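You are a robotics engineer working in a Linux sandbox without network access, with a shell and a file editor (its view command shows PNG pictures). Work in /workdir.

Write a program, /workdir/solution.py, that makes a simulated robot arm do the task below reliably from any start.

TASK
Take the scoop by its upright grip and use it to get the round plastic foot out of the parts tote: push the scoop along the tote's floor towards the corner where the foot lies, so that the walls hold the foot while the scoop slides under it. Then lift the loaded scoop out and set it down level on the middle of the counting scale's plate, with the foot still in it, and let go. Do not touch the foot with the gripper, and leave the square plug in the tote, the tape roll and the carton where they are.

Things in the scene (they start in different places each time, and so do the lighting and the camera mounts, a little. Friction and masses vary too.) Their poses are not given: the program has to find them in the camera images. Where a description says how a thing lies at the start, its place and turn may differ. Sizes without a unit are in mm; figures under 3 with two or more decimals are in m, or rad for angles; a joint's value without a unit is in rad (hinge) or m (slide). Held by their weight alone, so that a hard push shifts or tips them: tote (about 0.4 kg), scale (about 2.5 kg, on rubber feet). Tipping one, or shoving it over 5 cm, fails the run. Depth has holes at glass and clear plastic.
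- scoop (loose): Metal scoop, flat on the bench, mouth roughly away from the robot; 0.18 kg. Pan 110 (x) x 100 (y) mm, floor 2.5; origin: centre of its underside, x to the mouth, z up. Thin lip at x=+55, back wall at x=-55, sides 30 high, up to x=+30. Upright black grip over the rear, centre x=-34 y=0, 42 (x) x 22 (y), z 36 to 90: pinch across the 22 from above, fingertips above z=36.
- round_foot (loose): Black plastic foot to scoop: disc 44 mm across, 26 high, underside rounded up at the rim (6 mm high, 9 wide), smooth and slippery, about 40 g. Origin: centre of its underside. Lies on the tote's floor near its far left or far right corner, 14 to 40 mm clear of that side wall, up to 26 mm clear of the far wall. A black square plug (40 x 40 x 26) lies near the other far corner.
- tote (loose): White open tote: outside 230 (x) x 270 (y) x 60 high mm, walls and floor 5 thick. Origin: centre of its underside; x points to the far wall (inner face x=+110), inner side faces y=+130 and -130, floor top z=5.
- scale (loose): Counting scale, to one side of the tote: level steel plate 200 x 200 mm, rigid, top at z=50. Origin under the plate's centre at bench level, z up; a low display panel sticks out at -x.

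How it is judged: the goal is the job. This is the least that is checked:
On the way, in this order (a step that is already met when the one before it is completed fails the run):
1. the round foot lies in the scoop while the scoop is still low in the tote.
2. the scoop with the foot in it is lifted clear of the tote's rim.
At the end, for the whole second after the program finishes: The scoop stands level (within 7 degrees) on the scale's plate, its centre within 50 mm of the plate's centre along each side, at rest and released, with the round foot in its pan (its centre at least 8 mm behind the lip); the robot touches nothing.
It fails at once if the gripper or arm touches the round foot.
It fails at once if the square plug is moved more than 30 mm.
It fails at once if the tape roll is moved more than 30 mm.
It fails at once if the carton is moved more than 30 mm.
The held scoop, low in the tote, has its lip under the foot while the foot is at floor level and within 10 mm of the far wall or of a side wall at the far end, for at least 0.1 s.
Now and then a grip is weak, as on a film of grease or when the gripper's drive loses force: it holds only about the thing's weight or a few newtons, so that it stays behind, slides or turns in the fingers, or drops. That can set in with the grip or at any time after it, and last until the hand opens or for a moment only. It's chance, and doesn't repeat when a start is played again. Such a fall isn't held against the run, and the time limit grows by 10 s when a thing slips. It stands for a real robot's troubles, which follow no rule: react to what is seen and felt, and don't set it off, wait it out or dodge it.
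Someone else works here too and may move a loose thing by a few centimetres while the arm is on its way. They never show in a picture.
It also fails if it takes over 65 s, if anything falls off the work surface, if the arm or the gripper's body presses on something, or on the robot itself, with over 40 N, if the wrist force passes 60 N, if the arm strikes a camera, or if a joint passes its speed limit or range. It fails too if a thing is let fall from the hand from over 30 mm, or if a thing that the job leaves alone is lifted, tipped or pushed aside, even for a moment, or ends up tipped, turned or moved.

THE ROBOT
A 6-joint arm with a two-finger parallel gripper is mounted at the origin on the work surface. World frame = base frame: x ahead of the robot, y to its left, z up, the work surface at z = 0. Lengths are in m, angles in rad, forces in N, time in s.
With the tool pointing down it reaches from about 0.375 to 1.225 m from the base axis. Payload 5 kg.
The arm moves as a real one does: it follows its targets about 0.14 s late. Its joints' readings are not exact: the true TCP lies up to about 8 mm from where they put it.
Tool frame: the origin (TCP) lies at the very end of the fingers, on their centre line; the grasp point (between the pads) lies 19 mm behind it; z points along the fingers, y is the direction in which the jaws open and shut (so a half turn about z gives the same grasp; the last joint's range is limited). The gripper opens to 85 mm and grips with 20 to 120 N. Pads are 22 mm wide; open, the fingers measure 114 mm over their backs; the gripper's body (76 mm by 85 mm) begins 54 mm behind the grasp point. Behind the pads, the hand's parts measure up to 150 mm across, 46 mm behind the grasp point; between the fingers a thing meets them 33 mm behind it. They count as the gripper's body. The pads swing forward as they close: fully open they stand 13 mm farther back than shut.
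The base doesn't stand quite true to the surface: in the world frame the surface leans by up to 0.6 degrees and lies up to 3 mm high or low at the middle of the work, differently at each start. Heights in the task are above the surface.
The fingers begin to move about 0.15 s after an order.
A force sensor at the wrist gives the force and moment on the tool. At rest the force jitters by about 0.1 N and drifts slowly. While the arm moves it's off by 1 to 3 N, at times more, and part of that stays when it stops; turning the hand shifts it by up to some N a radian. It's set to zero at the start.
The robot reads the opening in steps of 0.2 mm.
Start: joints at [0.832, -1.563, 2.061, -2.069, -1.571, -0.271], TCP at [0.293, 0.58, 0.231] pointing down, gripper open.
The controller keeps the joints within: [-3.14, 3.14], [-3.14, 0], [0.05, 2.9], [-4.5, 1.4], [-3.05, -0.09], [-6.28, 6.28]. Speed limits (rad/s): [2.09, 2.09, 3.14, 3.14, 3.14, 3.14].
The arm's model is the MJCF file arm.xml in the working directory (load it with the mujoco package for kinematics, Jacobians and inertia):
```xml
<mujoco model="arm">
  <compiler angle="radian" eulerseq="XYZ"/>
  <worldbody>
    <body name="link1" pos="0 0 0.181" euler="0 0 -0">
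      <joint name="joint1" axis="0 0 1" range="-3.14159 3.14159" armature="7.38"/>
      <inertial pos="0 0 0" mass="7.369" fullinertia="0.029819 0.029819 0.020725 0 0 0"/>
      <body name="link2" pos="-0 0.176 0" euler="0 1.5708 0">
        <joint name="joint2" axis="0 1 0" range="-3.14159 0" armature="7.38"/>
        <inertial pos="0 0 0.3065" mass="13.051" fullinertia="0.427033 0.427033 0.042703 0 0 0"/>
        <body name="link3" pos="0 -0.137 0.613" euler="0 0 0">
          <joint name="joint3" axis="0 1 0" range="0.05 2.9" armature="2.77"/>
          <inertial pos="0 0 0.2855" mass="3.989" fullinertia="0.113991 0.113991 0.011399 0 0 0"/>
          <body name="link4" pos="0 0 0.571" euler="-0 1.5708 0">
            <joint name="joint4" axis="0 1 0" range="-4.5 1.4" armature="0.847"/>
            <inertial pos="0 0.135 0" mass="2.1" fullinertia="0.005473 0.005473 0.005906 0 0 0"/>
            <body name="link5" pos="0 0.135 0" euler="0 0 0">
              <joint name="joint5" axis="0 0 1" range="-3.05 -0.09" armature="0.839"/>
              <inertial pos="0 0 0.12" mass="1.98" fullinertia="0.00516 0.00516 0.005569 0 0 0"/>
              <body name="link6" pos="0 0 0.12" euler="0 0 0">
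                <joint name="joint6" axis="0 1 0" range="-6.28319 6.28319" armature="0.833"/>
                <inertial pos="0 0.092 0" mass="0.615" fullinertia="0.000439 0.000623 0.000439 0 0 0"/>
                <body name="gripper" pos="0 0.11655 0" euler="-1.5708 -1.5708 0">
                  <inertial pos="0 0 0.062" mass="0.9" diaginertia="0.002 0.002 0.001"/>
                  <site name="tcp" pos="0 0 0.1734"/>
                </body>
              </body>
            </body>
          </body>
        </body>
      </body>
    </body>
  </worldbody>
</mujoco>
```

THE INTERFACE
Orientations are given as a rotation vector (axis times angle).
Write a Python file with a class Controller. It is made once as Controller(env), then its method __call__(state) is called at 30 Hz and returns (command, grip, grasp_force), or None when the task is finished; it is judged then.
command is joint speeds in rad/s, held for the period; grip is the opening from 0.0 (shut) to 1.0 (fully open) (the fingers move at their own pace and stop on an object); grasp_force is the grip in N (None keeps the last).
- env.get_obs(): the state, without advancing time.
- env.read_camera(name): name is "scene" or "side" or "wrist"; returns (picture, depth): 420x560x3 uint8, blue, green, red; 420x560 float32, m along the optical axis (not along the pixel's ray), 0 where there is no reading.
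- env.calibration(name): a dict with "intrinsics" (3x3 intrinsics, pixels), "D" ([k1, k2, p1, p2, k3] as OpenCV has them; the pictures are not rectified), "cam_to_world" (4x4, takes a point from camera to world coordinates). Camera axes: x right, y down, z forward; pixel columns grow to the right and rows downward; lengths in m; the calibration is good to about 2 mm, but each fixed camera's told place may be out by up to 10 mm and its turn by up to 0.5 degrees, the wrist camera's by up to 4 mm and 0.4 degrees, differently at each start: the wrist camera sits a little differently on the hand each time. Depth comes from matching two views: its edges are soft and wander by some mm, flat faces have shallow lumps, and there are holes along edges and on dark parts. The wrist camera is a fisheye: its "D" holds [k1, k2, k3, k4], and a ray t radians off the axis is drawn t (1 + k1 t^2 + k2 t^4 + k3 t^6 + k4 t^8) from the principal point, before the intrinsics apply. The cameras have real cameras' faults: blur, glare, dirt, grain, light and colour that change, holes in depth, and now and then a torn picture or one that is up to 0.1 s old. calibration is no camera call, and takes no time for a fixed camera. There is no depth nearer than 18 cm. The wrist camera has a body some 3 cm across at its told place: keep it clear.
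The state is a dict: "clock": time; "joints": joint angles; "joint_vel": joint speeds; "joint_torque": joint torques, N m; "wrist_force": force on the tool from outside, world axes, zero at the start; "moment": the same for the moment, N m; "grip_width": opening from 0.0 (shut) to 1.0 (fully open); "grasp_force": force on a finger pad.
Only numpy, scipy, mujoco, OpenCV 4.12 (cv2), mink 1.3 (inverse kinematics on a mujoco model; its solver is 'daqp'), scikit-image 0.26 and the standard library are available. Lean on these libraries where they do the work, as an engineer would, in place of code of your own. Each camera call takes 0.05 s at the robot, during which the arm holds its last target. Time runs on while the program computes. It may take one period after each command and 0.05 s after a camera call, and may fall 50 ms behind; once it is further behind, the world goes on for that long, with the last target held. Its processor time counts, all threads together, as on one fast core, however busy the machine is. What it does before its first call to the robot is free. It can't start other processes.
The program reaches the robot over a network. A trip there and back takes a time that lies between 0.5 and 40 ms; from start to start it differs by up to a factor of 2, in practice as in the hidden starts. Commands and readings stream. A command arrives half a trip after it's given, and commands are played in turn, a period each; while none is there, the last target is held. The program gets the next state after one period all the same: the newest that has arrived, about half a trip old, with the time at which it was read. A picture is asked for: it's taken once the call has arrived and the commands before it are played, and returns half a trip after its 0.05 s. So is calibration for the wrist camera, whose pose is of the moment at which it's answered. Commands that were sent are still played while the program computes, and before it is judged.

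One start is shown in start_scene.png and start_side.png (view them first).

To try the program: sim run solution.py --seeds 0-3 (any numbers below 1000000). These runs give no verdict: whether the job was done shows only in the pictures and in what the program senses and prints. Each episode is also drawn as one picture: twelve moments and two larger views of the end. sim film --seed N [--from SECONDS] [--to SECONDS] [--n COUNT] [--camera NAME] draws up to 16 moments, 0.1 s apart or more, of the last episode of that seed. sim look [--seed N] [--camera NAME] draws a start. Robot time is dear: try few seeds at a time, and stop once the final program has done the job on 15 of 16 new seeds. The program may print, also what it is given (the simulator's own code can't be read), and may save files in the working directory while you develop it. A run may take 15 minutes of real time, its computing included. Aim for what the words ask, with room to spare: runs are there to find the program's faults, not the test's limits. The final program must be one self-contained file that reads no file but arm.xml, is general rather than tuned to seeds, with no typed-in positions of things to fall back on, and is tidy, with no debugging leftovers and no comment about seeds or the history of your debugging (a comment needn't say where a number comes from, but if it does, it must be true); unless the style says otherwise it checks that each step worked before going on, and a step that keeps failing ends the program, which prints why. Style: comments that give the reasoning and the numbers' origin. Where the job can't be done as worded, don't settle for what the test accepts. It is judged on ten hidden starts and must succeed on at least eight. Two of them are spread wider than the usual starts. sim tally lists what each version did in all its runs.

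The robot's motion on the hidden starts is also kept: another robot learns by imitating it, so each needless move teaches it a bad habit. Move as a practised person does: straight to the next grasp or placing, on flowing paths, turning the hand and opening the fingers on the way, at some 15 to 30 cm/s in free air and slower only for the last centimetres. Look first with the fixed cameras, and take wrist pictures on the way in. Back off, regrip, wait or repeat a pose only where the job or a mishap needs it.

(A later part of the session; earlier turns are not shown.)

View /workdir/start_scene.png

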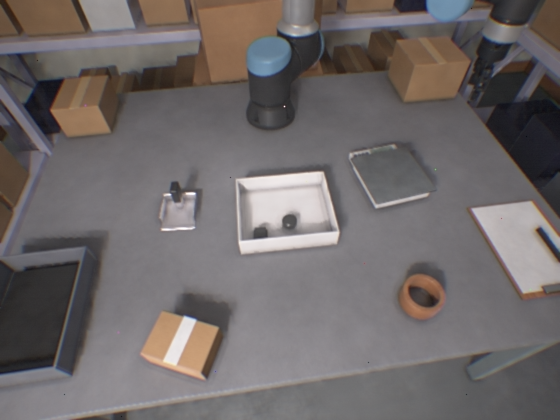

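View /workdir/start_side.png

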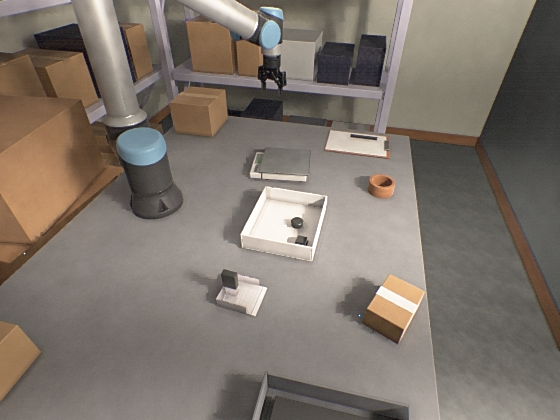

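```bash
cd /workdir; python - <<'E'
def rep(a,b):
    global s
    assert s.count(a)==1,(s.count(a),a)
    s=s.replace(a,b)
s=open('p2.py').read()
a=s.index('def choose_lane'); b=s.index('def choose_entry')
s=s[:a]+'''def choose_lane(foot, plug):
    """The y in the tote along which to push, or None if there is no such lane:
    under the foot if possible, but 5 mm clear of the side walls and well clear
    of the plug. The pan takes the foot up to 25 mm off centre. Only if that
    can't be had is the plug passed closely, and the end of the pan's side
    trusted to steer the round foot inwards."""
    y = foot.place[1]
    for clearance, off_centre in ((0.015, 0.02), (0.01, 0.023), (0.005, 0.036)):
        low, high = np.array([-1, 1]) * (TOTE_Y - PAN_HALF - 0.005)
        if plug is not None:
            berth = plug.half_width + PAN_HALF + clearance
            if plug.place[1] > y:
                high = min(high, plug.place[1] - berth)
            else:
                low = max(low, plug.place[1] + berth)
        if low <= high and low - off_centre < y < high + off_centre:
            return float(np.clip(y, low, high))
    return None


'''+s[b:]
rep('''        self.steer(frame(x, y, max(height, z + 0.05), yaw, CARRY_PITCH), MEDIUM)
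        yield from self.until(RAMP + 0.1)
        if foot_in_pan(*self.check_hold()) is None:
            raise Mishap("the foot slid out of the scoop")
''','''        clear = frame(x, y, max(height, z + 0.05), yaw, CARRY_PITCH)
        self.steer(clear, MEDIUM)
        yield from self.until(RAMP + 0.1)
        foot = foot_in_pan(*self.check_hold())
        if foot is not None and foot[0] > -0.012:
            # It rides on the lip's taper, which slopes the wrong way: tip twice as far.
            self.steer(raised(clear, HEEL_DROP) @ frame(pitch=CARRY_PITCH), MEDIUM)
            yield from self.until(-0.4)
            foot = foot_in_pan(*self.check_hold())
        if foot is None:
            raise Mishap("the foot slid out of the scoop")
''')
rep('''            self.scoop, loaded = found, foot_in_pan(view, found) is not None
''','''            self.scoop = found
            loaded = self.lane is not None and foot_in_pan(view, found) is not None
''')
rep('''                    if self.hold is None:
                        loaded = yield from self.grasp()
                        broken_off = self.stands_in_lane()
                    else:
                        loaded = foot_in_pan(*self.check_hold(in_air=False)) is not None
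                        broken_off = False
                    if broken_off:
                        yield from self.scoop_foot(self.scoop, doubt=0.003)
                    elif not loaded:
                        yield from self.carry_to_tote()
                        start = yield from self.enter_tote()
                        # The tote is seen while sinking; a stale picture misjudges its height.
                        yield from self.scoop_foot(start, doubt=0.006)
                    yield from self.lift_loaded()
                    yield from self.deliver()
''','''                    yield from self.attempt()
''')
rep('''    # ---- senses
''','''    def attempt(self):
        """Do what is left of the job, from wherever the last try ended."""
        if self.hold is None:
            loaded = yield from self.grasp()
            resume_push = self.stands_in_lane()
        else:
            loaded = foot_in_pan(*self.check_hold(in_air=False)) is not None
            resume_push = False
        if resume_push:
            yield from self.scoop_foot(self.scoop, doubt=0.003)
        elif not loaded:
            yield from self.carry_to_tote()
            start = yield from self.enter_tote()
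            # The tote is seen while sinking, when a stale picture misjudges its height.
            yield from self.scoop_foot(start, doubt=0.006)
        yield from self.lift_loaded()
        yield from self.deliver()

    # ---- senses
''')
rep('''        if not 0.06 < apply(inv(self.scoop), self.path.goal[:3])[2] < 0.11 \\
                or distance(self.path.end(), over) > 0.06:   # not just over it already
''','''        x, y, z = apply(inv(self.scoop), self.path.goal[:3])
        if np.hypot(x, y) > 0.02 or not 0.06 < z < 0.11:   # unless it has only just let go
''')
open('p2.py','w').write(s)
E
sh mk.sh; awk 'length>100{print FILENAME": "FNR}' solution.py; wc -l solution.py; sed -n '/^# -* motion/,$p' solution.py
```

```bash
cd /workdir; cat p1.py
```

```text
solution.py: 278
solution.py: 521
solution.py: 749
1179 solution.py
# ------------------------------------------------------------------ motion

DT = 1 / 30
LAG = 0.14           # the arm follows its targets this late
RAMP = 0.4           # time to reach speed: at most 1.1 m/s^2
FAST, CARRY = 0.28, 0.24                # in free air; lifting, or with the foot aboard
MEDIUM, LOWER, SLOW = 0.15, 0.12, 0.08  # near things; the last stretch down; while looking
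PUSH = 0.06                             # along the tote's floor
TURN_SPEED = 1.0
# The steered point is where the lip is when the scoop is held as planned, and
# "hand" means that frame, z up. The fingertips are 58 mm up: 22 mm above their
# lower limit, 32 mm of pad on the grip, and the pan is just far enough from
# the wrist camera (18 cm) to give depth. The 22 mm pads sit 9 mm forward on
# the 42 mm grip, nearer the weight, which also frees the view past the lip.
TCP_IN_HAND = frame(GRIP_X + 0.009, 0, 0.058, roll=np.pi)


class Path:
    """The hand's target as a sum of straight, smoothly ramped strokes. A stroke
    added while the last one slows down rounds the corner without a stop, and
    one added midway corrects the aim."""

    def __init__(self, pose):
        self.goal = coords(pose)
        self.strokes = []
        self.time = 0.0

    def add(self, pose, speed, ramp=RAMP):
        step = coords(pose) - self.goal
        step[3:] = (step[3:] + np.pi) % (2 * np.pi) - np.pi
        cruise = max(norm(step[:3]) / speed, abs(step[3:]).max() / TURN_SPEED, DT)
        self.strokes.append((step, self.time, cruise, ramp))
        self.goal = self.goal + step

    def end(self):
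        return frame(*self.goal)

    def remaining(self):
        return max((t + cruise + ramp for _, t, cruise, ramp in self.strokes), default=0) - self.time

    def target(self):
        def covered(t, ramp):   # the integral of a smoothstep in speed
            u = min(max(t / ramp, 0), 1)
            return ramp * u ** 3 * (1 - u / 2) + max(t - ramp, 0)

        target = self.goal.copy()
        for step, start, cruise, ramp in self.strokes:
            t = self.time - start
            target -= step * (1 - (covered(t, ramp) - covered(t - cruise, ramp)) / cruise)
        return frame(*target)

    def brake(self):
        """Slow every stroke down from now on, as if it had been shorter."""
        kept = []
        for step, start, cruise, ramp in self.strokes:
            share = min(max(self.time - start, 1e-6) / cruise, 1)
            self.goal = self.goal - step * (1 - share)
            kept.append((step * share, start, cruise * share, ramp))
        self.strokes = kept


class Arm:
    """Kinematics: from joints to the hand, and from a hand target to joint speeds."""

    def __init__(self):
        model = mujoco.MjModel.from_xml_path("arm.xml")
        self.sent, self.read = mink.Configuration(model), mink.Configuration(model)
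        self.task = mink.FrameTask("tcp", "site", position_cost=1.0, orientation_cost=0.3)
        speeds = 0.8 * np.array([2.09, 2.09, 3.14, 3.14, 3.14, 3.14])
        self.limits = [
            mink.ConfigurationLimit(model, min_distance_from_limits=0.03),
            mink.VelocityLimit(model, {f"joint{i + 1}": v for i, v in enumerate(speeds)})]

    def hand(self, joints):
        self.read.update(joints)
        return self.read.get_transform_frame_to_world("tcp", "site").as_matrix() @ inv(TCP_IN_HAND)

    def speeds_to(self, hand):
        self.task.set_target(mink.SE3.from_matrix(hand @ TCP_IN_HAND))
        speeds = mink.solve_ik(self.sent, [self.task], DT, "daqp", damping=1e-6, limits=self.limits)
        self.sent.integrate_inplace(speeds, DT)
        return speeds


def raised(pose, height):
    return frame(z=height) @ pose


def distance(a, b):
    return norm(a[:3, 3] - b[:3, 3])


# ----------------------------------------------------------------- the job

FULL_OPENING = 0.085
OPENING = 0.062       # 20 mm play each side of the grip, yet no wider than the pan
GRIP_FORCE = 100.0    # the lip is on an 80 mm lever, so the pads must resist turning
PUSH_PITCH = np.radians(4)      # nose down, so that it is the lip that rides the floor
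CARRY_PITCH = np.radians(-15)   # nose up, so that the slippery foot slides to the back
HEEL_DROP = PAN_LENGTH * np.sin(-CARRY_PITCH)   # of the heel below the lip, when carrying
PRESS = 2.0           # on the floor: above the sensor's noise, too little to drag the tote
STIFFNESS = 10e3      # N/m of the arm with the scoop against a surface (measured)


class Mishap(Exception):
    """A step went wrong in a way that another try may mend."""


class Slip(Mishap):
    """The scoop has moved in the fingers, or left them."""


class Hopeless(Exception):
    """Going on would only do harm."""


def choose_lane(foot, plug):
    """The y in the tote along which to push, or None if there is no such lane:
    under the foot if possible, but 5 mm clear of the side walls and well clear
    of the plug. The pan takes the foot up to 25 mm off centre. Only if that
    can't be had is the plug passed closely, and the end of the pan's side
    trusted to steer the round foot inwards."""
    y = foot.place[1]
    for clearance, off_centre in ((0.015, 0.02), (0.01, 0.023), (0.005, 0.036)):
        low, high = np.array([-1, 1]) * (TOTE_Y - PAN_HALF - 0.005)
        if plug is not None:
            berth = plug.half_width + PAN_HALF + clearance
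            if plug.place[1] > y:
                high = min(high, plug.place[1] - berth)
            else:
                low = max(low, plug.place[1] + berth)
        if low <= high and low - off_centre < y < high + off_centre:
            return float(np.clip(y, low, high))
    return None


def choose_entry(foot):
    """The lip's x and the pitch at which the scoop comes down between the foot
    and the near wall, 6 mm clear of each. Where that gap is shorter than the
    pan, the scoop goes in nose first."""
    x = foot.place[0] - FOOT_RADIUS - 0.006
    room = x + TOTE_X - 0.006
    if room >= PAN_LENGTH:
        return x - min((room - PAN_LENGTH) / 2, 0.008), PUSH_PITCH
    heel_inside = np.arccos(max(room, 0) / PAN_LENGTH)
    heel_over_rim = np.arctan2(TOTE_RIM - TOTE_FLOOR, room)
    return x, max(min(heel_inside, heel_over_rim), PUSH_PITCH)


class Controller:
    """The steps are generators; each yield is one control period."""

    def __init__(self, env):
        self.env = env
        self.arm = Arm()
        self.lenses = {name: Lens(env.calibration(name), fisheye=name == "wrist")
                       for name in ("scene", "side", "wrist")}
        self.state = env.get_obs()
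        self.arm.sent.update(self.state["joints"])
        self.path = Path(self.hand())
        self.mount = inv(self.hand()) @ env.calibration("wrist")["cam_to_world"]
        self.forces = deque(maxlen=6)
        self.opening = OPENING
        self.hold = None   # the scoop's pose in the hand's frame, while it is held
        self.lane = None   # the y in the tote along which it is being pushed
        self.rest = self.home = None   # where to put it down: nearby, and on the bench
        self.bound_for_rest = False   # then a weak grip is no reason to change course
        self.bench = self.tote = self.scale = self.scoop = self.foot = self.plug = None
        self.steps = self.job()

    def __call__(self, state):
        self.state = state
        self.forces.append(state["wrist_force"])
        try:
            next(self.steps)
        except StopIteration:
            return None
        self.path.time += DT
        return self.arm.speeds_to(self.path.target()), self.opening / FULL_OPENING, GRIP_FORCE

    def job(self):
        try:
            self.look_around()
            for _ in range(5):
                try:
                    yield from self.attempt()
                    break
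                except Mishap as mishap:
                    print(f"Mishap at {self.state['clock']:.1f} s: {mishap}.")
                    self.stop()
                    if self.hold is None or isinstance(mishap, Slip):
                        if (yield from self.recover()):
                            break
            else:
                raise Hopeless("five tries have failed")
            print("Done: the scoop stands on the scale with the foot in it.")
        except Hopeless as reason:
            print(f"Giving up: {reason}.")

    def attempt(self):
        """Do what is left of the job, from wherever the last try ended."""
        if self.hold is None:
            loaded = yield from self.grasp()
            resume_push = self.stands_in_lane()
        else:
            loaded = foot_in_pan(*self.check_hold(in_air=False)) is not None
            resume_push = False
        if resume_push:
            yield from self.scoop_foot(self.scoop, doubt=0.003)
        elif not loaded:
            yield from self.carry_to_tote()
            start = yield from self.enter_tote()
            # The tote is seen while sinking, when a stale picture misjudges its height.
            yield from self.scoop_foot(start, doubt=0.006)
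        yield from self.lift_loaded()
        yield from self.deliver()

    # ---- senses

    def hand(self):
        return self.arm.hand(self.state["joints"])

    def width(self):
        return self.state["grip_width"] * FULL_OPENING

    def force(self):
        return np.mean(self.forces, axis=0)

    def fixed_view(self, name):
        return View(self.lenses[name], *self.env.read_camera(name),
                    np.asarray(self.env.calibration(name)["cam_to_world"]))

    def wrist_view(self):
        return View(self.lenses["wrist"], *self.env.read_camera("wrist"), self.picture_pose())

    def picture_pose(self):
        """A picture shows the moment of the call or, now and then, up to 0.1 s
        before it; the joints are taken from 0.02 s before."""
        return self.arm.hand(self.state["joints"] - 0.02 * self.state["joint_vel"]) @ self.mount

    def look_around(self):
        for _ in range(3):
            views = [self.fixed_view(name) for name in ("scene", "side")]
            self.bench, self.tote, self.scale, self.scoop = survey(views)
            self.rest = self.home = self.scoop
            things = (TOTE, self.tote), (SCALE, self.scale), (SCOOP, self.scoop)
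            if any(max(view.support(*thing, tolerance=0.025) for view in views) < 0.4
                   for thing in things):
                continue
            for view in views:
                self.foot, self.plug = find_parts(view, refine(view, TOTE, self.tote, noise=0.004))
                if self.foot is not None:
                    break   # else the wrist camera will have to find it
            return
        raise Hopeless("the fixed cameras don't show the tote, the scale and the scoop")

    def check_hold(self, in_air=True):
        """Take a picture and measure the scoop in the fingers. Returns the view
        and the scoop's pose in it. One bad picture is not yet a slip."""
        for _ in range(2):
            view = self.wrist_view()
            hand = view.pose @ inv(self.mount)
            scoop = refine(view, HELD_PAN, hand @ self.hold)
            if in_air:
                scoop = align_lip(view, scoop)
            shift = coords(inv(hand @ self.hold) @ scoop)
            if view.support(SCOOP, scoop) > 0.3 and norm(shift[:3]) < 0.009 and abs(shift[4]) < 0.06:
                self.hold = inv(hand) @ scoop
                return view, scoop
        raise Slip("the scoop has slipped in the fingers")

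    # ---- moving

    def tick(self):
        """One period, with an eye on the grip."""
        yield
        if self.hold is None:
            return
        if self.width() < 0.017:
            raise Slip("the scoop has left the fingers")
        if self.state["grasp_force"] < 0.3 * GRIP_FORCE and not self.bound_for_rest:
            raise Slip("the grip has gone weak")

    def until(self, remaining):
        """Go on until the path has only that much time left (negative: is past)."""
        while self.path.remaining() > remaining:
            yield from self.tick()

    def pause(self, seconds):
        for _ in range(round(seconds / DT)):
            yield from self.tick()

    def steer(self, scoop, speed, ramp=RAMP):
        """Start a stroke that takes the scoop (or the hand to the scoop) to a pose."""
        self.path.add(scoop if self.hold is None else scoop @ inv(self.hold), speed, ramp)

    def until_clear(self, remaining, what):
        """Like until(), but stop if something pushes up with well over the force
        sensor's error in motion."""
        before = self.force()
        while self.path.remaining() > remaining:
            yield from self.tick()
            if self.state["wrist_force"][2] - before[2] > 8:
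                self.path = Path(raised(self.hand(), 0.008))
                raise Mishap(f"{what} met something on the way down")

    def skirt_base(self, goal):
        """Bow a stroke outwards if it would pass nearer the base than the arm
        reaches well (0.375 m at the fingers)."""
        a, b = ((pose @ TCP_IN_HAND)[:2, 3] for pose in (self.path.end(), goal))
        share = -a @ (b - a) / (norm(b - a) ** 2 + 1e-9)
        nearest = a + share * (b - a)
        if 0.15 < share < 0.85 and norm(nearest) < 0.375:
            via = self.path.goal + share * (coords(goal) - self.path.goal)
            via[:2] += nearest * (0.39 / norm(nearest) - 1)
            self.steer(frame(*via), FAST)
            yield from self.until(RAMP)

    def headroom(self, start, end):
        """The height above the bench at which the scoop's underside passes
        25 mm over the tote and whatever else stands along the way."""
        ends = (apply(pose, [-PAN_LENGTH / 2, 0, 0]) for pose in (start, end))
        return max(self.bench.highest_between(*ends, half_width=0.085), TOTE_RIM) + 0.025

    def come_in(self, gate, aim):
        """Turn down from the present stroke and sink to `gate` while looking.
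        `aim` gives a better gate from a new picture, or None. The first picture
        corrects the fixed cameras; the next, once the sideways motion is over,
        is the exact one. Returns whether two pictures agreed."""
        yield from self.until(RAMP)
        self.steer(gate, SLOW)
        yield from self.pause(RAMP + DT)
        sightings = misses = 0
        while sightings < 5 and misses < 3:
            better = yield from aim()
            if better is None:
                misses += 1
            else:
                sightings += 1
                self.steer(better, MEDIUM, 0.3)
                if sightings > 1 and distance(better, gate) < 0.01:
                    return True
                gate = better
            yield from self.until(0.4)
            while self.path.remaining() > -LAG and norm(
                    (self.hand()[:3, 3] - self.path.goal[:3])[:2]) > 0.002:
                yield from self.tick()
        return False

    def touch_down(self, scoop, doubt, speed=LOWER):
< truncated lines 355-400 >
...ther the foot is in the pan."""
        loaded = False
        above = frame(z=0.045)   # fingertips 13 mm over the grip

        def aim():
            nonlocal loaded
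            view = self.wrist_view()
            found = locate(view, SCOOP, self.scoop, turn=0.55)
            yield
            if not scoop_fit(view, found):
                found = refine(view, SCOOP, self.scoop)
            if not scoop_fit(view, found):
                return None
            self.scoop = found
            loaded = self.lane is not None and foot_in_pan(view, found) is not None
            return found @ above

        over = self.scoop @ frame(z=0.11)
        x, y, z = apply(inv(self.scoop), self.path.goal[:3])
        if np.hypot(x, y) > 0.02 or not 0.06 < z < 0.11:   # unless it has only just let go
            yield from self.skirt_base(over)
            self.steer(over, FAST)
        if not (yield from self.come_in(self.scoop @ above, aim)):
            raise Mishap("the scoop is not where it was seen")
        self.steer(self.scoop, LOWER, 0.3)
        yield from self.until_clear(0.1, "a finger")   # the fingers start late, too

        self.opening = 0.0
        for _ in range(round(0.9 / DT)):
            yield
            if self.state["grasp_force"] > 0.7 * GRIP_FORCE:
                break
        if not 0.018 < self.width() < 0.026:
            raise Mishap("the fingers did not close on the 22 mm grip")
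        x, _, z, _, pitch, _ = coords(inv(self.hand()) @ self.scoop)
        self.hold = frame(x, 0, z, pitch=pitch)   # the pads centre and square it
        self.bound_for_rest = False
        if abs(coords(self.scoop)[4:]).max() < 0.06:
            self.rest = self.scoop
            if not self.in_tote(self.scoop) and self.scoop[2, 3] < self.tote[2, 3] + 0.025:
                self.home = self.scoop
        return loaded

    def in_tote(self, scoop):
        centre = apply(inv(self.tote) @ scoop, [-PAN_LENGTH / 2, 0, 0])
        return (abs(centre) < [TOTE_X, TOTE_Y, TOTE_RIM]).all()

    def stands_in_lane(self):
        """Whether the scoop stands where a push was broken off. It then goes on
        from there: lifting it with the lip half under the foot would tip the foot."""
        _, y, _, *angles = coords(inv(self.tote) @ self.scoop)
        return (self.lane is not None and self.in_tote(self.scoop)
                and abs(y - self.lane) < 0.008 and max(np.abs(angles)) < 0.06)

    def carry_to_tote(self):
        """Lift the empty scoop and bring it down to the tote's rim behind the foot."""
        def gate(back=0.0):
            x = y = 0.0   # with the foot not yet seen, look from the tote's middle
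            if self.foot is not None:
                x, lane = choose_entry(self.foot)[0], choose_lane(self.foot, self.plug)
                y = self.foot.place[1] if lane is None else lane
            return self.tote @ frame(x - back, y, TOTE_RIM + 0.018)

        def aim():
            view, scoop = self.check_hold()
            yield from self.tick()
            tote = locate(view, TOTE, self.tote, turn=0.14, ceiling=0.07)
            if view.support(TOTE, tote) < 0.15:
                tote = refine(view, TOTE, self.tote)
            if view.support(TOTE, tote) < 0.15:
                return None
            self.tote = tote
            yield from self.tick()
            foot, plug = find_parts(view, tote, scoop, self.plug)
            if foot is None:
                return None
            if plug is not None and (plug.score > 900e-6 or self.plug is None
                                     or norm(plug.place - self.plug.place) > 0.03):
                self.plug = plug   # a glimpse doesn't replace a full view
            self.foot = foot
            return gate()

        self.lane, self.bound_for_rest = None, False
        scoop = self.path.end() @ self.hold
        lip_x = apply(inv(self.tote), scoop[:3, 3])[0]
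        if self.in_tote(scoop) and lip_x > 0.04:
            # On a new try, draw the lip out from under the foot before lifting.
            scoop = raised(scoop, 0.002) @ frame(-0.025)
            self.steer(scoop, SLOW, 0.3)
            yield from self.until(0.1)
        x, y, z, yaw, _, _ = coords(scoop)
        height = self.tote[2, 3] + self.headroom(scoop, gate()) + 0.015
        self.steer(frame(x, y, max(height, z + 0.05), yaw), CARRY)
        yield from self.pause(0.4)   # some 20 mm up: a slip found now does no harm
        self.check_hold()
        yield from self.until(RAMP - 0.05)
        # The camera sees only some 70 mm past the lip. If the foot isn't there,
        # it may have been moved under the scoop, or farther on.
        for back in (0.0, 0.045, -0.045):
            self.steer(raised(gate(back), 0.045), FAST)
            if (yield from self.come_in(gate(back), aim)):
                return
        raise Hopeless("the wrist camera doesn't find the foot in the tote")

    def enter_tote(self):
        """Choose the lane, and take the scoop in nose first if it has to be.
        Returns the pose on the tote's floor from which to push."""
        lane = choose_lane(self.foot, self.plug)
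        if lane is None:
            raise Hopeless("the foot lies too near the plug to be scooped alone")
        x, pitch = choose_entry(self.foot)
        if pitch > PUSH_PITCH:
            self.steer(self.tote @ frame(x, lane, 0.05, pitch=pitch), MEDIUM, 0.3)
            yield from self.until_clear(0.3, "the scoop")
            self.steer(self.tote @ frame(x, lane, TOTE_FLOOR + 0.014, pitch=pitch), MEDIUM, 0.3)
            yield from self.until_clear(0.25, "the scoop")
            x = 0.018   # flatten out while moving on, nudging the foot ahead
            self.steer(self.tote @ frame(x, lane, TOTE_FLOOR + 0.01, pitch=PUSH_PITCH), PUSH, 0.3)
            yield from self.until_clear(0.25, "the scoop")
        self.lane = lane
        return self.tote @ frame(x, lane, TOTE_FLOOR)

    def scoop_foot(self, start, doubt):
        """Set the lip on the tote's floor and push it under the foot at the far wall."""
        self.rest = start
        free = yield from self.touch_down(start @ frame(pitch=PUSH_PITCH), doubt)
        # With the foot against the wall and the lip 2 mm short of it, the
        # foot's centre is 20 mm behind the lip, past the taper.
        stroke = TOTE_X - 0.002 - apply(inv(self.tote), start[:3, 3])[0]
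        for _ in range(2):
            yield from self.push(stroke, free)
            foot = foot_in_pan(*self.check_hold(in_air=False))
            # The arm still has its lag to make up.
            behind = 0 if foot is None else distance(self.hand(), self.path.end()) - foot[0]
            if behind > 0.016:
                return
            stroke = min(0.02 - behind, 0.005)   # more could shove the tote
        raise Mishap("the lip did not get under the foot")

    def lift_loaded(self):
        """Tip the scoop back, the lip rising by as much as the heel would sink,
        draw it off the wall and lift it clear."""
        scoop = self.path.end() @ self.hold
        self.bound_for_rest = False
        if self.in_tote(scoop) and apply(inv(self.tote), scoop[:3, 3])[0] > TOTE_X - 0.015:
            scoop, self.rest = scoop @ frame(-0.006), self.rest @ frame(-0.012)
        x, y, z, yaw, _, _ = coords(scoop)
        self.steer(frame(x, y, z + HEEL_DROP + 0.005, yaw, CARRY_PITCH), SLOW)
        yield from self.until(RAMP * 0.8)
        height = self.tote[2, 3] + self.headroom(scoop, self.on_plate()) + HEEL_DROP
        clear = frame(x, y, max(height, z + 0.05), yaw, CARRY_PITCH)
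        self.steer(clear, MEDIUM)
        yield from self.until(RAMP + 0.1)
        foot = foot_in_pan(*self.check_hold())
        if foot is not None and foot[0] > -0.012:
            # It rides on the lip's taper, which slopes the wrong way: tip twice as far.
            self.steer(raised(clear, HEEL_DROP) @ frame(pitch=CARRY_PITCH), MEDIUM)
            yield from self.until(-0.4)
            foot = foot_in_pan(*self.check_hold())
        if foot is None:
            raise Mishap("the foot slid out of the scoop")
        yield from self.until(RAMP - 0.1)

    def on_plate(self):
        """The scoop's pose on the middle of the plate, turned as it is now."""
        turn = self.path.goal[3] - coords(self.scale)[3]
        return self.scale @ frame(z=PLATE_Z, yaw=turn) @ frame(PAN_LENGTH / 2)

    def deliver(self):
        """Carry the loaded scoop to the plate, set it down, let go and check."""
        over = self.on_plate() @ frame(pitch=CARRY_PITCH)
        over[2, 3] = self.path.goal[2]
        self.steer(over, CARRY, 0.5)
        self.rest, self.bound_for_rest = self.on_plate(), True
        yield from self.until(0.25)
        for _ in range(3):
            view, scoop = self.check_hold()
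            yield from self.tick()
            scale = locate(view, SCALE, self.scale, turn=0.21, ceiling=0.07)
            if view.support(SCALE, scale) > 0.1:
                self.scale = scale
                break
            yield from self.until(-LAG)
        else:
            raise Hopeless("the wrist camera doesn't find the scale's plate")
        if foot_in_pan(view, scoop) is None:
            raise Mishap("the foot has left the scoop")
        self.scoop = self.rest = self.on_plate()
        yield from self.touch_down(self.scoop, doubt=0.004)
        yield from self.let_go()

        for _ in range(2):
            view = self.wrist_view()
            if self.is_done(view, refine(view, SCOOP, self.scoop)):
                return
            yield from self.until(-LAG)
        raise Mishap("the scoop doesn't stand on the middle of the plate with the foot in it")

    def is_done(self, view, scoop):
        """The task's limits (50 mm, 7 degrees, 8 mm), with some to spare."""
        centre = coords(inv(self.scale) @ scoop @ frame(-PAN_LENGTH / 2))
        foot = foot_in_pan(view, scoop)
        return (scoop_fit(view, scoop) > 0 and foot is not None and foot[0] < -0.012
                and abs(centre[:2]).max() < 0.035 and abs(centre[2] - PLATE_Z) < 0.01
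                and abs(centre[4:]).max() < np.radians(4))

    # ---- mishaps

    def recover(self):
        """Get the scoop standing free and find it again, ready for a new grasp:
        a grip that has failed can't be trusted until it is taken anew. Returns
        whether the scoop has come to stand as the task wants it."""
        if self.hold is not None:
            try:
                yield from self.set_down()
            except Mishap as further:
                print(f"While setting the scoop down: {further}.")
                self.stop()
                self.scoop = self.hand()
        if self.opening < OPENING:
            yield from self.let_go()
            view = self.wrist_view()
            found = locate(view, SCOOP, self.scoop, turn=0.28)
            if scoop_fit(view, found):
                self.scoop = found
                return self.is_done(view, found)
        for back in (0.0, 0.08, -0.08):
            # High enough for depth on the grip's top even if the scoop lies on the rim.
            x, y, _, yaw, _, _ = coords(self.scoop @ frame(-back))
            self.steer(frame(*self.path.goal[:2], self.tote[2, 3] + 0.17, yaw), CARRY)
            yield from self.until(RAMP)
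            self.steer(frame(x, y, self.tote[2, 3] + 0.17, yaw), CARRY)
            yield from self.until(-LAG)
            view = self.wrist_view()
            found = find_fallen_scoop(view, self.scoop, self.bench)
            if found is not None:
                self.scoop = found
                return self.is_done(view, found)
        raise Hopeless("the scoop is lost, or lies so that its grip can't be taken from above")

    def stop(self):
        """Stop at once when going up or down; sideways, that would fling the scoop."""
        if norm((self.path.target() - self.hand())[:2, 3]) < 0.012:
            self.path = Path(self.hand())
        else:
            self.path.brake()

    def remeasure_hold(self):
        """Find the scoop in the fingers after it may have turned or sunk in them."""
        view = self.wrist_view()
        hand = view.pose @ inv(self.mount)
        pads = TCP_IN_HAND @ frame(z=-0.016, roll=np.pi)
        fits = [refine(view, HELD_PAN, hand @ pads @ frame(z=-sunk, pitch=turn) @ inv(pads))
                for turn in (0, 0.25, 0.5) for sunk in (0, 0.018)]
        # A fit that puts the grip outside the pads has taken the ground for the pan.
        fits = [pose for pose in fits
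                if distance(pose @ pads, hand @ pads) < 0.035 and view.support(SCOOP, pose) > 0.2]
        if fits:
            self.hold = inv(hand) @ max(fits, key=lambda pose: view.support(SCOOP, pose))
        elif self.state["grasp_force"] < 1:
            raise Slip("the scoop has left the fingers")
        return view, hand @ self.hold

    def nearest_rest(self, view, scoop):
        """Where to put the scoop down. A loaded one goes to the tote's floor or
        the plate that it is over or bound for. An empty one might come down on
        the foot there, so it takes the first free bench on the way back."""
        if distance(scoop, self.rest) < 0.015 or foot_in_pan(view, scoop) is not None:
            return self.rest
        offset = (self.path.end() @ self.hold - self.home)[:2, 3]
        for share in np.linspace(1, 0.1, 10) if norm(offset) > 0.1 else []:
            place = frame(*(share * offset)) @ self.home
            centre = apply(place, [-PAN_LENGTH / 2, 0, 0])
            if self.bench.highest_between(centre, centre, half_width=0.1) < 0.02:
                return place
        return self.home

    def set_down(self):
        """Put the scoop down level, however it now sits in the fingers."""
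        self.bound_for_rest = True
        yield from self.tick()
        view, scoop = self.remeasure_hold()
        self.scoop = self.nearest_rest(view, scoop)
        x, y, z, _, pitch, _ = coords(inv(self.scoop) @ scoop)
        if np.hypot(x, y) > 0.06:
            # Extra room for the lip, which may sag further.
            height = self.tote[2, 3] + self.headroom(scoop, self.scoop) + 0.02
            if scoop[2, 3] < height - 0.03:
                self.steer(raised(self.path.end() @ self.hold, height - scoop[2, 3]), MEDIUM)
                yield from self.until(RAMP / 2)
            self.steer(raised(self.scoop, height - self.scoop[2, 3]), CARRY)
            yield from self.until(0.1)
            self.remeasure_hold()
            z = height - self.scoop[2, 3]
        elif z < 0.005 and abs(pitch) < 0.1:
            self.scoop = scoop
            return   # it is down already
        if z > 0.05:
            self.steer(raised(self.scoop, 0.04), MEDIUM, 0.3)
            yield from self.until_clear(0.3, "the scoop")
        # It may touch early now, so go slowly enough for the force to stop the arm in time.
        yield from self.touch_down(self.scoop, doubt=0.006, speed=0.045)
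```

```text
"""Scoop the round foot out of the tote and set the loaded scoop on the scale.

The fixed cameras say roughly where everything is. The wrist camera then
measures each thing on the way in, and the scoop in the fingers too, so that
errors of the joints and of the camera's mount cancel between scoop and tote.
Contact with the tote's floor and the scale's plate is felt with the wrist.

Units are m, rad, N and s. Poses are 4x4 matrices. The scoop's frame is moved
to the middle of its lip, since that is the point that has to be steered.
"""
from collections import deque, namedtuple

import cv2
import mink
import mujoco
import numpy as np
from numpy.linalg import inv, norm
from scipy.spatial.transform import Rotation

cv2.setNumThreads(1)  # all threads' processor time is charged


# ---------------------------------------------------------------- geometry

def frame(x=0.0, y=0.0, z=0.0, yaw=0.0, pitch=0.0, roll=0.0):
    """Pose from position and angles. Positive pitch is nose down."""
    pose = np.eye(4)
    pose[:3, :3] = Rotation.from_euler("ZYX", [yaw, pitch, roll]).as_matrix()
    pose[:3, 3] = x, y, z
    return pose


def coords(pose):
    """The inverse of frame()."""
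    return np.r_[pose[:3, 3], Rotation.from_matrix(pose[:3, :3]).as_euler("ZYX")]


def apply(pose, points):
    return np.asarray(points) @ pose[:3, :3].T + pose[:3, 3]


def grid(xs, ys, z):
    x, y = np.meshgrid(xs, ys, indexing="ij")
    return np.dstack([x, y, np.full_like(x, z)])


def faces(boxes, shift_x=0.0):
    """Corners and normals of the top and side faces of boxes, each given as
    (x0, x1, y0, y1, z0, z1) in mm."""
    rows = []
    for box in boxes:
        ends = np.reshape(box, (3, 2)).T / 1000 + [shift_x, 0, 0]
        for axis, side in ((0, 0), (0, 1), (1, 0), (1, 1), (2, 1)):
            low, high = ends.copy()
            low[axis] = high[axis] = ends[side, axis]
            if axis == 2 or high[2] > low[2]:
                rows.append((low, high, np.eye(3)[axis] * (2 * side - 1)))
    return np.array(rows).transpose(1, 0, 2)


# ------------------------------------- the things (sizes as the task gives)

PAN_LENGTH, PAN_HALF, PAN_FLOOR = 0.110, 0.050, 0.0025
GRIP_X = -0.089                      # the grip's centre, from the lip
TOTE_X, TOTE_Y = 0.110, 0.130        # inner faces of the walls
TOTE_FLOOR, TOTE_RIM = 0.005, 0.060
PLATE_Z = 0.050
FOOT_RADIUS, PLUG_HALF, PART_HEIGHT = 0.022, 0.020, 0.026
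PLUG_TOP_HALF = 0.018                # it steps in above its base (measured in pictures)


# Each relief gives the height that a thing shows from above at (x, y), and
# where that is worth comparing. Thin walls are drawn wider and lower than they
# are, and a band along edges is left out, because depth is smeared there.
def tote_relief(x, y):
    out = np.maximum(abs(x) - 0.1125, abs(y) - 0.1325)
    rim = abs(out) < 0.006
    return np.where(rim, 0.052, 0.008), rim | ((out < -0.02) & (x < 0.03))


def scale_relief(x, y):
    out = np.maximum(abs(x), abs(y)) - 0.1
    around = (out > 0.008) & (out < 0.02) & (x > -0.08)   # not over the display
    return np.where(out < 0, 0.052, 0.005), (out < 0) | around


def scoop_relief(x, y):
    grip = (abs(x - GRIP_X) < 0.021) & (abs(y) < 0.011)
    side = (abs(abs(y) - 0.049) < 0.005) & (x > -0.11) & (x < -0.025)
    low = (x < 0.005) & (((x > -0.055) & (abs(y) < 0.036))
                         | ((x > -0.015) & (abs(y) < 0.055)))
    return np.select([grip, side], [0.085, 0.028], 0.005), grip | side | low


# radius bounds the relief; faces are fitted to the depth points within bounds
# (two corners); probes are surface points that confirm a fitted pose.
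Model = namedtuple("Model", "relief radius faces bounds probes")
TOTE = Model(
    tote_relief, 0.185,
    faces([(-115, 115, -135, 135, 0, 5),
           (110, 115, -135, 135, 0, 60), (-115, -110, -135, 135, 0, 60),
           (-115, 115, 130, 135, 0, 60), (-115, 115, -135, -130, 0, 60)]),
    [(-0.125, -0.145, -0.012), (0.125, 0.145, 0.07)],
    np.vstack([grid(np.linspace(-0.1, 0.1, 12), [-TOTE_Y, TOTE_Y], 0.045).reshape(-1, 3),
               grid([-TOTE_X, TOTE_X], np.linspace(-0.12, 0.12, 12), 0.045).reshape(-1, 3)]))
SCALE = Model(
    scale_relief, 0.17, faces([(-100, 100, -100, 100, 45, 50)]),
    [(-0.115, -0.115, 0.038), (0.115, 0.115, 0.062)],
    grid(*[np.linspace(-0.085, 0.085, 9)] * 2, PLATE_Z).reshape(-1, 3))

# The taper of the lip (two steps here) and the post under the grip are
# estimated from wrist pictures.
PAN_BOXES = [(-55, 43, -50, 50, 0, 2.5), (43, 49, -50, 50, 0, 2), (49, 55, -50, 50, 0, 1),
             (-55, -52.5, -50, 50, 0, 30), (-55, 30, 47.5, 50, 0, 30), (-55, 30, -50, -47.5, 0, 30)]
GRIP_BOXES = [(-55, -22, -8, 8, 0, 36), (-55, -13, -11, 11, 36, 90)]
GROUND_BOXES = [(55, 90, -90, 90, 0, 0), (-90, -55, -90, 90, 0, 0),
                (-55, 55, 50, 90, 0, 0), (-55, 55, -90, -50, 0, 0)]
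SCOOP = Model(
    scoop_relief, 0.125, faces(PAN_BOXES + GRIP_BOXES + GROUND_BOXES, -PAN_LENGTH / 2),
    [(-0.125, -0.065, -0.012), (0.015, 0.065, 0.1)],
    grid(np.linspace(-0.06, -0.01, 7), np.linspace(-0.04, 0.04, 9), PAN_FLOOR).reshape(-1, 3))
# In the fingers only the inside of the pan is fitted: the grip is too near the
# camera for depth, and what lies around the pan is not part of it.
HELD_PAN = SCOOP._replace(faces=faces(PAN_BOXES, -PAN_LENGTH / 2),
                          bounds=[(-0.125, -0.05, -0.015), (-0.012, 0.05, 0.027)])
PAN_WALLS = SCOOP._replace(probes=np.vstack([
    grid(np.linspace(-0.1, -0.032, 8), [-0.048, 0.048], 0.026).reshape(-1, 3),
    grid([-0.1075], [-0.04, -0.032, -0.024, 0.024, 0.032, 0.04], 0.022).reshape(-1, 3)]))


# -------------------------------------------------------------- perception

CELL = 0.005        # of height maps
FINE_CELL = 0.0015  # of the pictures in which the foot and the plug are sought
# Where the fixed cameras search: the bench in front of the arm.
BENCH_LOW, BENCH_HIGH = np.array([0.15, -0.7]), np.array([0.95, 0.7])


class Lens:
    """A camera's mapping between pixels and rays."""

    def __init__(self, calibration, fisheye):
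        self.matrix = np.asarray(calibration["intrinsics"], float)
        self.distortion = np.asarray(calibration["D"], float)
        self.fisheye = fisheye
        # Every second pixel is plenty for the point clouds.
        pixels = np.stack(np.meshgrid(np.arange(0.0, 560, 2), np.arange(0.0, 420, 2)), -1)
        rays = (cv2.fisheye if fisheye else cv2).undistortPoints(
            pixels.reshape(-1, 1, 2), self.matrix, self.distortion)
        self.rays = np.c_[rays[:, 0], np.ones(len(rays))].reshape(*pixels.shape[:2], 3)

    def project(self, points):
        rays = np.ascontiguousarray(points / points[:, 2:])
        if self.fisheye:
            return cv2.fisheye.distortPoints(
                rays[:, None, :2].copy(), self.matrix, self.distortion)[:, 0]
        return cv2.projectPoints(
            rays, np.zeros(3), np.zeros(3), self.matrix, self.distortion)[0][:, 0]


class View:
    """One picture with its depth, placed in the world."""

    def __init__(self, lens, picture, depth, pose):
        self.lens, self.depth, self.pose = lens, depth, pose
        self.grey = cv2.cvtColor(picture, cv2.COLOR_BGR2GRAY).astype(np.float32)
        valid = depth[::2, ::2] > 0
        self.cloud = apply(pose, lens.rays * np.where(valid, depth[::2, ::2], np.nan)[..., None])
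        self.cloud = np.pad(self.cloud, ((2, 2), (2, 2), (0, 0)), constant_values=np.nan)
        self.pixels = np.argwhere(valid) + 2
        self.points = self.cloud[2:-2, 2:-2][valid]

    def normals(self, chosen):
        """Surface normals at some of the points; NaN next to holes."""
        row, col = self.pixels[chosen].T
        normals = np.cross(self.cloud[row + 2, col] - self.cloud[row - 2, col],
                           self.cloud[row, col + 2] - self.cloud[row, col - 2])
        return normals / norm(normals, axis=1, keepdims=True)

    def eye(self, pose):
        """The camera's place in the frame of `pose`."""
        return apply(inv(pose), self.pose[:3, 3])

    def sample(self, pose, points):
        """For a 2-D array of points in the frame of `pose`: the grey value
        there (NaN outside the picture), and the surface point that the depth
        shows along the same ray (NaN at holes)."""
        local = apply(inv(self.pose) @ pose, points)
        pixels = self.lens.project(local.reshape(-1, 3))
        pixels = pixels.reshape(*points.shape[:2], 2).astype(np.float32)
        grey = cv2.remap(self.grey, pixels, None, cv2.INTER_LINEAR, borderValue=np.nan)
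        depth = cv2.remap(self.depth, pixels, None, cv2.INTER_NEAREST)
        stretch = np.where(depth > 0, depth, np.nan) / local[..., 2]
        return grey, apply(inv(pose) @ self.pose, local * stretch[..., None])

    def support(self, model, pose, tolerance=0.004):
        """The share of a model's probes at which the depth shows a surface."""
        _, seen = self.sample(pose, model.probes[None])
        return np.mean(norm(seen[0] - model.probes, axis=1) < tolerance)


def bench_plane(points):
    """(a, b, c) of the bench's z = a x + b y + c, fitted in a narrowing band."""
    points = points[abs(points[:, 2]) < 0.035][::5]
    rows = np.c_[points[:, :2], np.ones(len(points))]
    plane = np.array([0, 0, np.median(points[:, 2])])
    for band in (0.015, 0.008, 0.005, 0.004):
        near = abs(rows @ plane - points[:, 2]) < band
        plane = np.linalg.lstsq(rows[near], points[near, 2], rcond=None)[0]
    return plane


class HeightMap:
    """The highest point seen in each cell, negative where none was seen."""

    def __init__(self, points, low, high, ceiling=0.12):
        self.low = low
        shape = np.ceil((high - low) / CELL).astype(int)
        cells = np.floor((points[:, :2] - low) / CELL).astype(int)
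        keep = ((cells >= 0) & (cells < shape)).all(axis=1) & (points[:, 2] < ceiling)
        heights = np.full(shape, -1, np.float32)
        np.maximum.at(heights, tuple(cells[keep].T),
                      np.maximum(points[keep, 2], 0).astype(np.float32))
        # Far from a camera the points lie more than a cell apart.
        self.heights = np.where(heights < 0, cv2.dilate(heights, np.ones((3, 3))), heights)

    def find(self, model, yaws):
        """(x, y, yaw) at which a model's relief fits best. Seen cells cost their
        squared error, and earn (25 mm)^2 where the relief is raised, so that
        finding a part of the thing beats finding nothing. Unseen cells are neutral."""
        half = int(model.radius / CELL)
        steps = np.arange(-half, half + 1) * CELL
        x, y = np.meshgrid(steps, steps, indexing="ij")
        seen = (self.heights >= 0).astype(np.float32)
        heights = self.heights * seen
        layers = np.dstack([seen, heights, heights ** 2])
        best = (-np.inf,)
        for yaw in yaws:
            cos, sin = np.cos(yaw), np.sin(yaw)
            relief, mask = model.relief(cos * x + sin * y, cos * y - sin * x)
            reward = 0.025 ** 2 * (relief > 0.02)
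            weights = np.dstack([(reward - relief ** 2) * mask, 2 * relief * mask, -1.0 * mask])
            score = cv2.matchTemplate(layers, weights.astype(np.float32), cv2.TM_CCORR)
            _, top, _, (col, row) = cv2.minMaxLoc(score)
            if top > best[0]:
                best = top, *(self.low + (np.array([row, col]) + half + 0.5) * CELL), yaw
        return best[1:]

    def stroke(self, start, end, half_width):
        """The cells within `half_width` of a line."""
        mask = np.zeros(self.heights.shape, np.uint8)
        ends = [tuple(int(i) for i in (p[:2] - self.low)[::-1] / CELL) for p in (start, end)]
        return cv2.line(mask, *ends, 1, int(2 * half_width / CELL)) > 0

    def highest_between(self, start, end, half_width):
        smooth = cv2.medianBlur(self.heights, 3)
        return float(smooth[self.stroke(start, end, half_width)].max(initial=0))

    def highest_near(self, points):
        """The greatest height within 25 mm of each point."""
        cells = ((points[:, :2] - self.low) / CELL).astype(int)
        cells = np.clip(cells, 0, np.array(self.heights.shape) - 1)
        return cv2.dilate(self.heights, np.ones((11, 11)))[tuple(cells.T)]


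def refine(view, model, pose, noise=0.001):
    """Fit a model's faces to the depth points near it (ICP, with weights that
    narrow to the depth's noise). Faces turned from the camera are left out, so
    a thin wall can't be taken for its own other side, and a face at right
    angles to a point's normal counts as 20 mm farther off, so a floor can't be
    taken for a wall. A held scoop only slides and turns in the pads' plane."""
    low, high, normal = model.faces
    facing = ((view.eye(pose) - low) * normal).sum(axis=1) > 0
    low, high, normal = low[facing], high[facing], normal[facing]
    local = apply(inv(pose), view.points)
    inside = ((local > model.bounds[0]) & (local < model.bounds[1])).all(axis=1)
    # Floors and walls are thinned separately, or the floors would crowd the walls out.
    groups = (np.flatnonzero(inside & group) for group in (local[:, 2] < 0.014, local[:, 2] >= 0.014))
    near = np.concatenate([group[::1 + len(group) // 700] for group in groups])
    points = view.points[near]
    agreement = np.nan_to_num(view.normals(near) @ pose[:3, :3] @ normal.T, nan=0.8)
    penalty = (0.02 * (1 - agreement)) ** 2
    damping = np.diag([0.3] * 3 + [0.003] * 3)   # holds what the view leaves open
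    if model is HELD_PAN:
        damping[[1, 5], [1, 5]] = 1e6
    for width in np.geomspace(0.015, noise, 12):
        local = apply(inv(pose), points)
        gaps = local[:, None] - np.clip(local[:, None], low, high)
        nearest = (np.einsum("ijk,ijk->ij", gaps, gaps) + penalty).argmin(axis=1)
        pairs = np.arange(len(local)), nearest
        distance = norm(gaps[pairs], axis=1) + 1e-9
        direction = gaps[pairs] / distance[:, None]
        jacobian = np.c_[direction, np.cross(local, direction)]
        weighted = jacobian.T / (1 + (distance / width) ** 2 + penalty[pairs] / 0.008 ** 2) ** 2
        step = np.linalg.solve(weighted @ jacobian + damping, weighted @ distance)
        pose = pose @ frame(*step[:3], *step[:2:-1])
    return pose


def locate(view, model, guess, turn, reach=0.06, ceiling=0.12):
    """Find a standing thing within `reach` and `turn` of a guessed pose."""
    half = np.full(2, model.radius + reach)
    local = apply(inv(guess), view.points)
    # The fixed cameras' heights can be 15 mm off: start from the ground as seen here.
    ground = local[(abs(local) < [*(half - reach + 0.02), 0.025]).all(axis=1), 2]
    z = np.median(ground) if len(ground) else 0.0
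    heights = HeightMap(local - [0, 0, z], -half, half, ceiling)
    x, y, yaw = heights.find(model, np.linspace(-turn, turn, 1 + 2 * round(turn / 0.07)))
    return refine(view, model, guess @ frame(x, y, z, yaw))


def scoop_fit(view, scoop):
    """How well the depth shows the scoop at a pose; 0 if it doesn't. The thin
    pan alone would fit any flat surface, so its walls must be there too."""
    pan, walls = view.support(SCOOP, scoop), view.support(PAN_WALLS, scoop, 0.012)
    return pan + walls if min(pan, walls) > 0.3 else 0.0


def find_fallen_scoop(view, near, bench):
    """Search for a scoop that may lie tilted, as on the tote's rim. Its grip is
    the highest thing around that was not on the `bench` at first; fits are
    started from there at a range of turns and tilts."""
    points = view.points[norm(view.points[:, :2] - near[:2, 3], axis=1) < 0.25]
    points = points[(points[:, 2] < 0.2) & (points[:, 2] > bench.highest_near(points) + 0.015)]
    if len(points) < 50:
        return None
    peak = points[np.argsort(points[:, 2])[-25]]   # stray readings lie higher
    top = np.median(points[norm(points - peak, axis=1) < 0.03], axis=0)
    tilts = [(0, 0)] + [(size * np.cos(a), size * np.sin(a))
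                        for size in (0.3, 0.6) for a in np.arange(4) * np.pi / 2]
    best, best_fit = None, 0.0
    for tilt in tilts:
        for yaw in coords(near)[3] + np.array([0, -0.4, 0.4, -0.8, 0.8]):
            pose = frame(*top, yaw, *tilt) @ frame(-GRIP_X, 0, -0.088)
            pose = refine(view, SCOOP, refine(view, SCOOP, pose))
            fit = scoop_fit(view, pose)
            if fit > best_fit and pose[2, 2] > 0.7:   # beyond 45 degrees the hand has no room
                best, best_fit = pose, fit
        if best_fit > 1.4:
            break
    return best


def align_lip(view, scoop):
    """Correct x, y and yaw of the lifted scoop by the outline of its lip, since
    its sides are too near the camera to give depth."""
    step = 0.0005
    points = grid(np.arange(-0.018, 0.012, step), np.arange(-0.062, 0.062, step), 0.001)
    _, seen = view.sample(scoop, points)
    steel = cv2.medianBlur((abs(seen[..., 2]) < 0.008).astype(np.uint8), 5)
    ys = points[0, :, 1]
    middle = abs(ys) < 0.04
    slope, front = np.polyfit(ys[middle], points[0, 0, 0] + step * steel[:, middle].sum(axis=0), 1)
    across = ys[steel[:20].mean(axis=0) > 0.5]
    if abs(step * len(across) - 2 * PAN_HALF) > 0.006 or abs(front) > 0.005 or abs(slope) > 0.06:
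        return scoop   # the outline is not all there
    return scoop @ frame(front, across.mean(), yaw=-slope)


Part = namedtuple("Part", "score place half_width")   # score: m^2 of outline matched


def crossing(points, eye, z):
    """Where the rays from `eye` through `points` cross the height z."""
    return points + (eye - points) * (z - points[..., 2:]) / (eye[2] - points[..., 2:])


def match_part(evidence, points, eye, near, square):
    """Fit the foot or the plug to a picture rectified at the height of their
    tops. `evidence` is +1 on a part, -1 off it and 0 where hidden. The outline
    is the hull of the top and of the base as the camera sees it."""
    top_z = points[0, 0, 2]
    if square:
        corners, yaws = 4, np.arange(0, np.pi / 2, np.pi / 12)
        top_radius, base_radius = np.sqrt(2) * PLUG_TOP_HALF, np.sqrt(2) * PLUG_HALF
    else:
        corners, yaws, top_radius, base_radius = 32, [0], FOOT_RADIUS, FOOT_RADIUS
    # The foot's underside is rounded off, and low down it mirrors the white floor.
    base_z = top_z - PART_HEIGHT + (0.004 if square else 0.011)
    allowed = (norm(points[..., :2] - near, axis=2) < 0.025).astype(np.uint8)
    best = Part(-np.inf, near, base_radius)
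    for yaw in yaws:
        angles = yaw + np.linspace(0, 2 * np.pi, corners, endpoint=False)
        ring = np.c_[np.cos(angles), np.sin(angles)]
        trim = FINE_CELL / 2   # a drawn polygon comes out half a cell larger
        base = np.c_[near + (base_radius - trim) * ring, np.full(corners, base_z)]
        outline = np.vstack([(top_radius - trim) * ring, crossing(base, eye, top_z)[:, :2] - near])
        half = int(abs(outline).max() / FINE_CELL) + 2
        shape = np.zeros((2 * half + 1,) * 2, np.float32)
        sixteenths = np.round((outline[:, ::-1] / FINE_CELL + half) * 16).astype(np.int32)
        cv2.fillConvexPoly(shape, cv2.convexHull(sixteenths), FINE_CELL ** 2, shift=4)
        scores = cv2.filter2D(evidence, -1, shape, borderType=cv2.BORDER_CONSTANT)
        _, score, _, (col, row) = cv2.minMaxLoc(scores, allowed)
        if score > best.score:
            best = Part(score, points[row, col, :2], base_radius * ring[:, 1].max())
    return best


def find_parts(view, tote, scoop=None, known_plug=None):
    """The foot and the plug in the tote's frame; None for one that isn't seen."""
    points = grid(np.arange(-TOTE_X, TOTE_X, FINE_CELL), np.arange(-TOTE_Y, TOTE_Y, FINE_CELL),
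                  TOTE_FLOOR + PART_HEIGHT)
    eye = view.eye(tote)
    grey, seen = view.sample(tote, points)
    over_rim = (abs(crossing(points, eye, TOTE_RIM)[..., :2]) < [TOTE_X, TOTE_Y]).all(axis=2)
    visible = over_rim & np.isfinite(grey)
    if scoop is not None:
        # The held scoop, with its sides, and the black fingers behind it.
        on_pan = crossing(apply(inv(scoop) @ tote, points), view.eye(scoop), 0)
        x, y = on_pan[..., 0], abs(on_pan[..., 1])
        visible &= (x > 0.002) | ((y > np.where(x > -0.02, 0.053, 0.068)) & (x > -0.09))
    if visible.mean() < 0.05:
        return None, None
    black, white = np.percentile(grey[visible], [1, 70])
    evidence = np.clip((0.33 - (grey - black) / (white - black + 1)) / 0.15, -1, 1)
    if view.lens.fisheye:
        # The wrist's depth is sharp enough to overrule shadows on the floor
        # and glare on the black tops.
        off_walls = (abs(points[..., :2]) < [TOTE_X - 0.005, TOTE_Y - 0.005]).all(axis=2)
        evidence[seen[..., 2] < TOTE_FLOOR + 0.004] = -1
        evidence[(abs(seen[..., 2] - points[..., 2]) < 0.005) & off_walls] = 1
    evidence = np.where(visible, evidence, 0).astype(np.float32)

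    blobs = cv2.blur(evidence, (17, 17))
    fits = []
    for _ in range(2):
        near = points[np.unravel_index(blobs.argmax(), blobs.shape)][:2]
        fits.append([match_part(evidence, points, eye, near, square) for square in (False, True)])
        blobs[norm(points[..., :2] - fits[-1][0].place, axis=2) < 0.04] = -1

    least = 450e-6   # a whole top is some 1500 mm^2; under a third of it is no sighting

    def merit(naming):
        # In full view the right naming leads by some 150 mm^2. When the parts
        # are half hidden, a smaller bonus lets the earlier naming stand.
        foot, plug = naming
        stayed = known_plug is not None and norm(plug.place - known_plug.place) < 0.02
        return max(foot.score, least) + max(plug.score, least) + 60e-6 * stayed

    naming = max((fits[0][0], fits[1][1]), (fits[1][0], fits[0][1]), key=merit)
    return [part if part.score > least else None for part in naming]


def foot_in_pan(view, scoop):
    """The foot's centre in the scoop's frame, or None. Shaded steel can be as
    dark as the foot, so this goes by depth: the foot is where the pan's floor
    is not seen (its own top is mostly too near to give a reading)."""
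    points = grid(np.arange(-0.09, 0.025, FINE_CELL), np.arange(-PAN_HALF, PAN_HALF, FINE_CELL),
                  PAN_FLOOR + PART_HEIGHT)
    eye = view.eye(scoop)
    _, seen = view.sample(scoop, points)
    x, y, _ = crossing(points, eye, PAN_FLOOR).transpose(2, 0, 1)
    open_floor = (x < 0) & (x > -0.062) & (abs(y) < 0.042)   # clear of grip and sides
    evidence = (np.where(seen[..., 2] < 0.008, -1, 1) * open_floor).astype(np.float32)
    blobs = cv2.blur(evidence, (17, 17))
    near = points[np.unravel_index(blobs.argmax(), blobs.shape)][:2]
    foot = match_part(evidence, points, eye, near, square=False)
    return foot.place if foot.score > 250e-6 else None


def survey(views):
    """Height map and rough poses of the tote, the scale and the scoop, from the
    fixed cameras. Each camera's heights are taken from its own view of the
    bench, which removes most of its calibration error."""
    clouds, planes = [], []
    for view in views:
        inside = ((view.points[:, :2] > BENCH_LOW) & (view.points[:, :2] < BENCH_HIGH)).all(axis=1)
        points = view.points[inside]
        plane = bench_plane(points)
        points[:, 2] -= points[:, :2] @ plane[:2] + plane[2]
        clouds.append(points)
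        planes.append(plane)
    heights = HeightMap(np.vstack(clouds), BENCH_LOW - 0.05, BENCH_HIGH + 0.05)
    poses = []
    for model, turn, count in ((TOTE, 0.63, 19), (SCALE, 0.63, 13), (SCOOP, 1.05, 15)):
        x, y, yaw = heights.find(model, np.linspace(-turn, turn, count))
        poses.append(frame(x, y, np.mean(planes, axis=0) @ [x, y, 1], yaw))
    centre = apply(poses[-1], [-PAN_LENGTH / 2, 0, 0])
    heights.heights[heights.stroke(centre, centre, 0.085)] = 0   # the scoop won't stay there
    return heights, *poses
```

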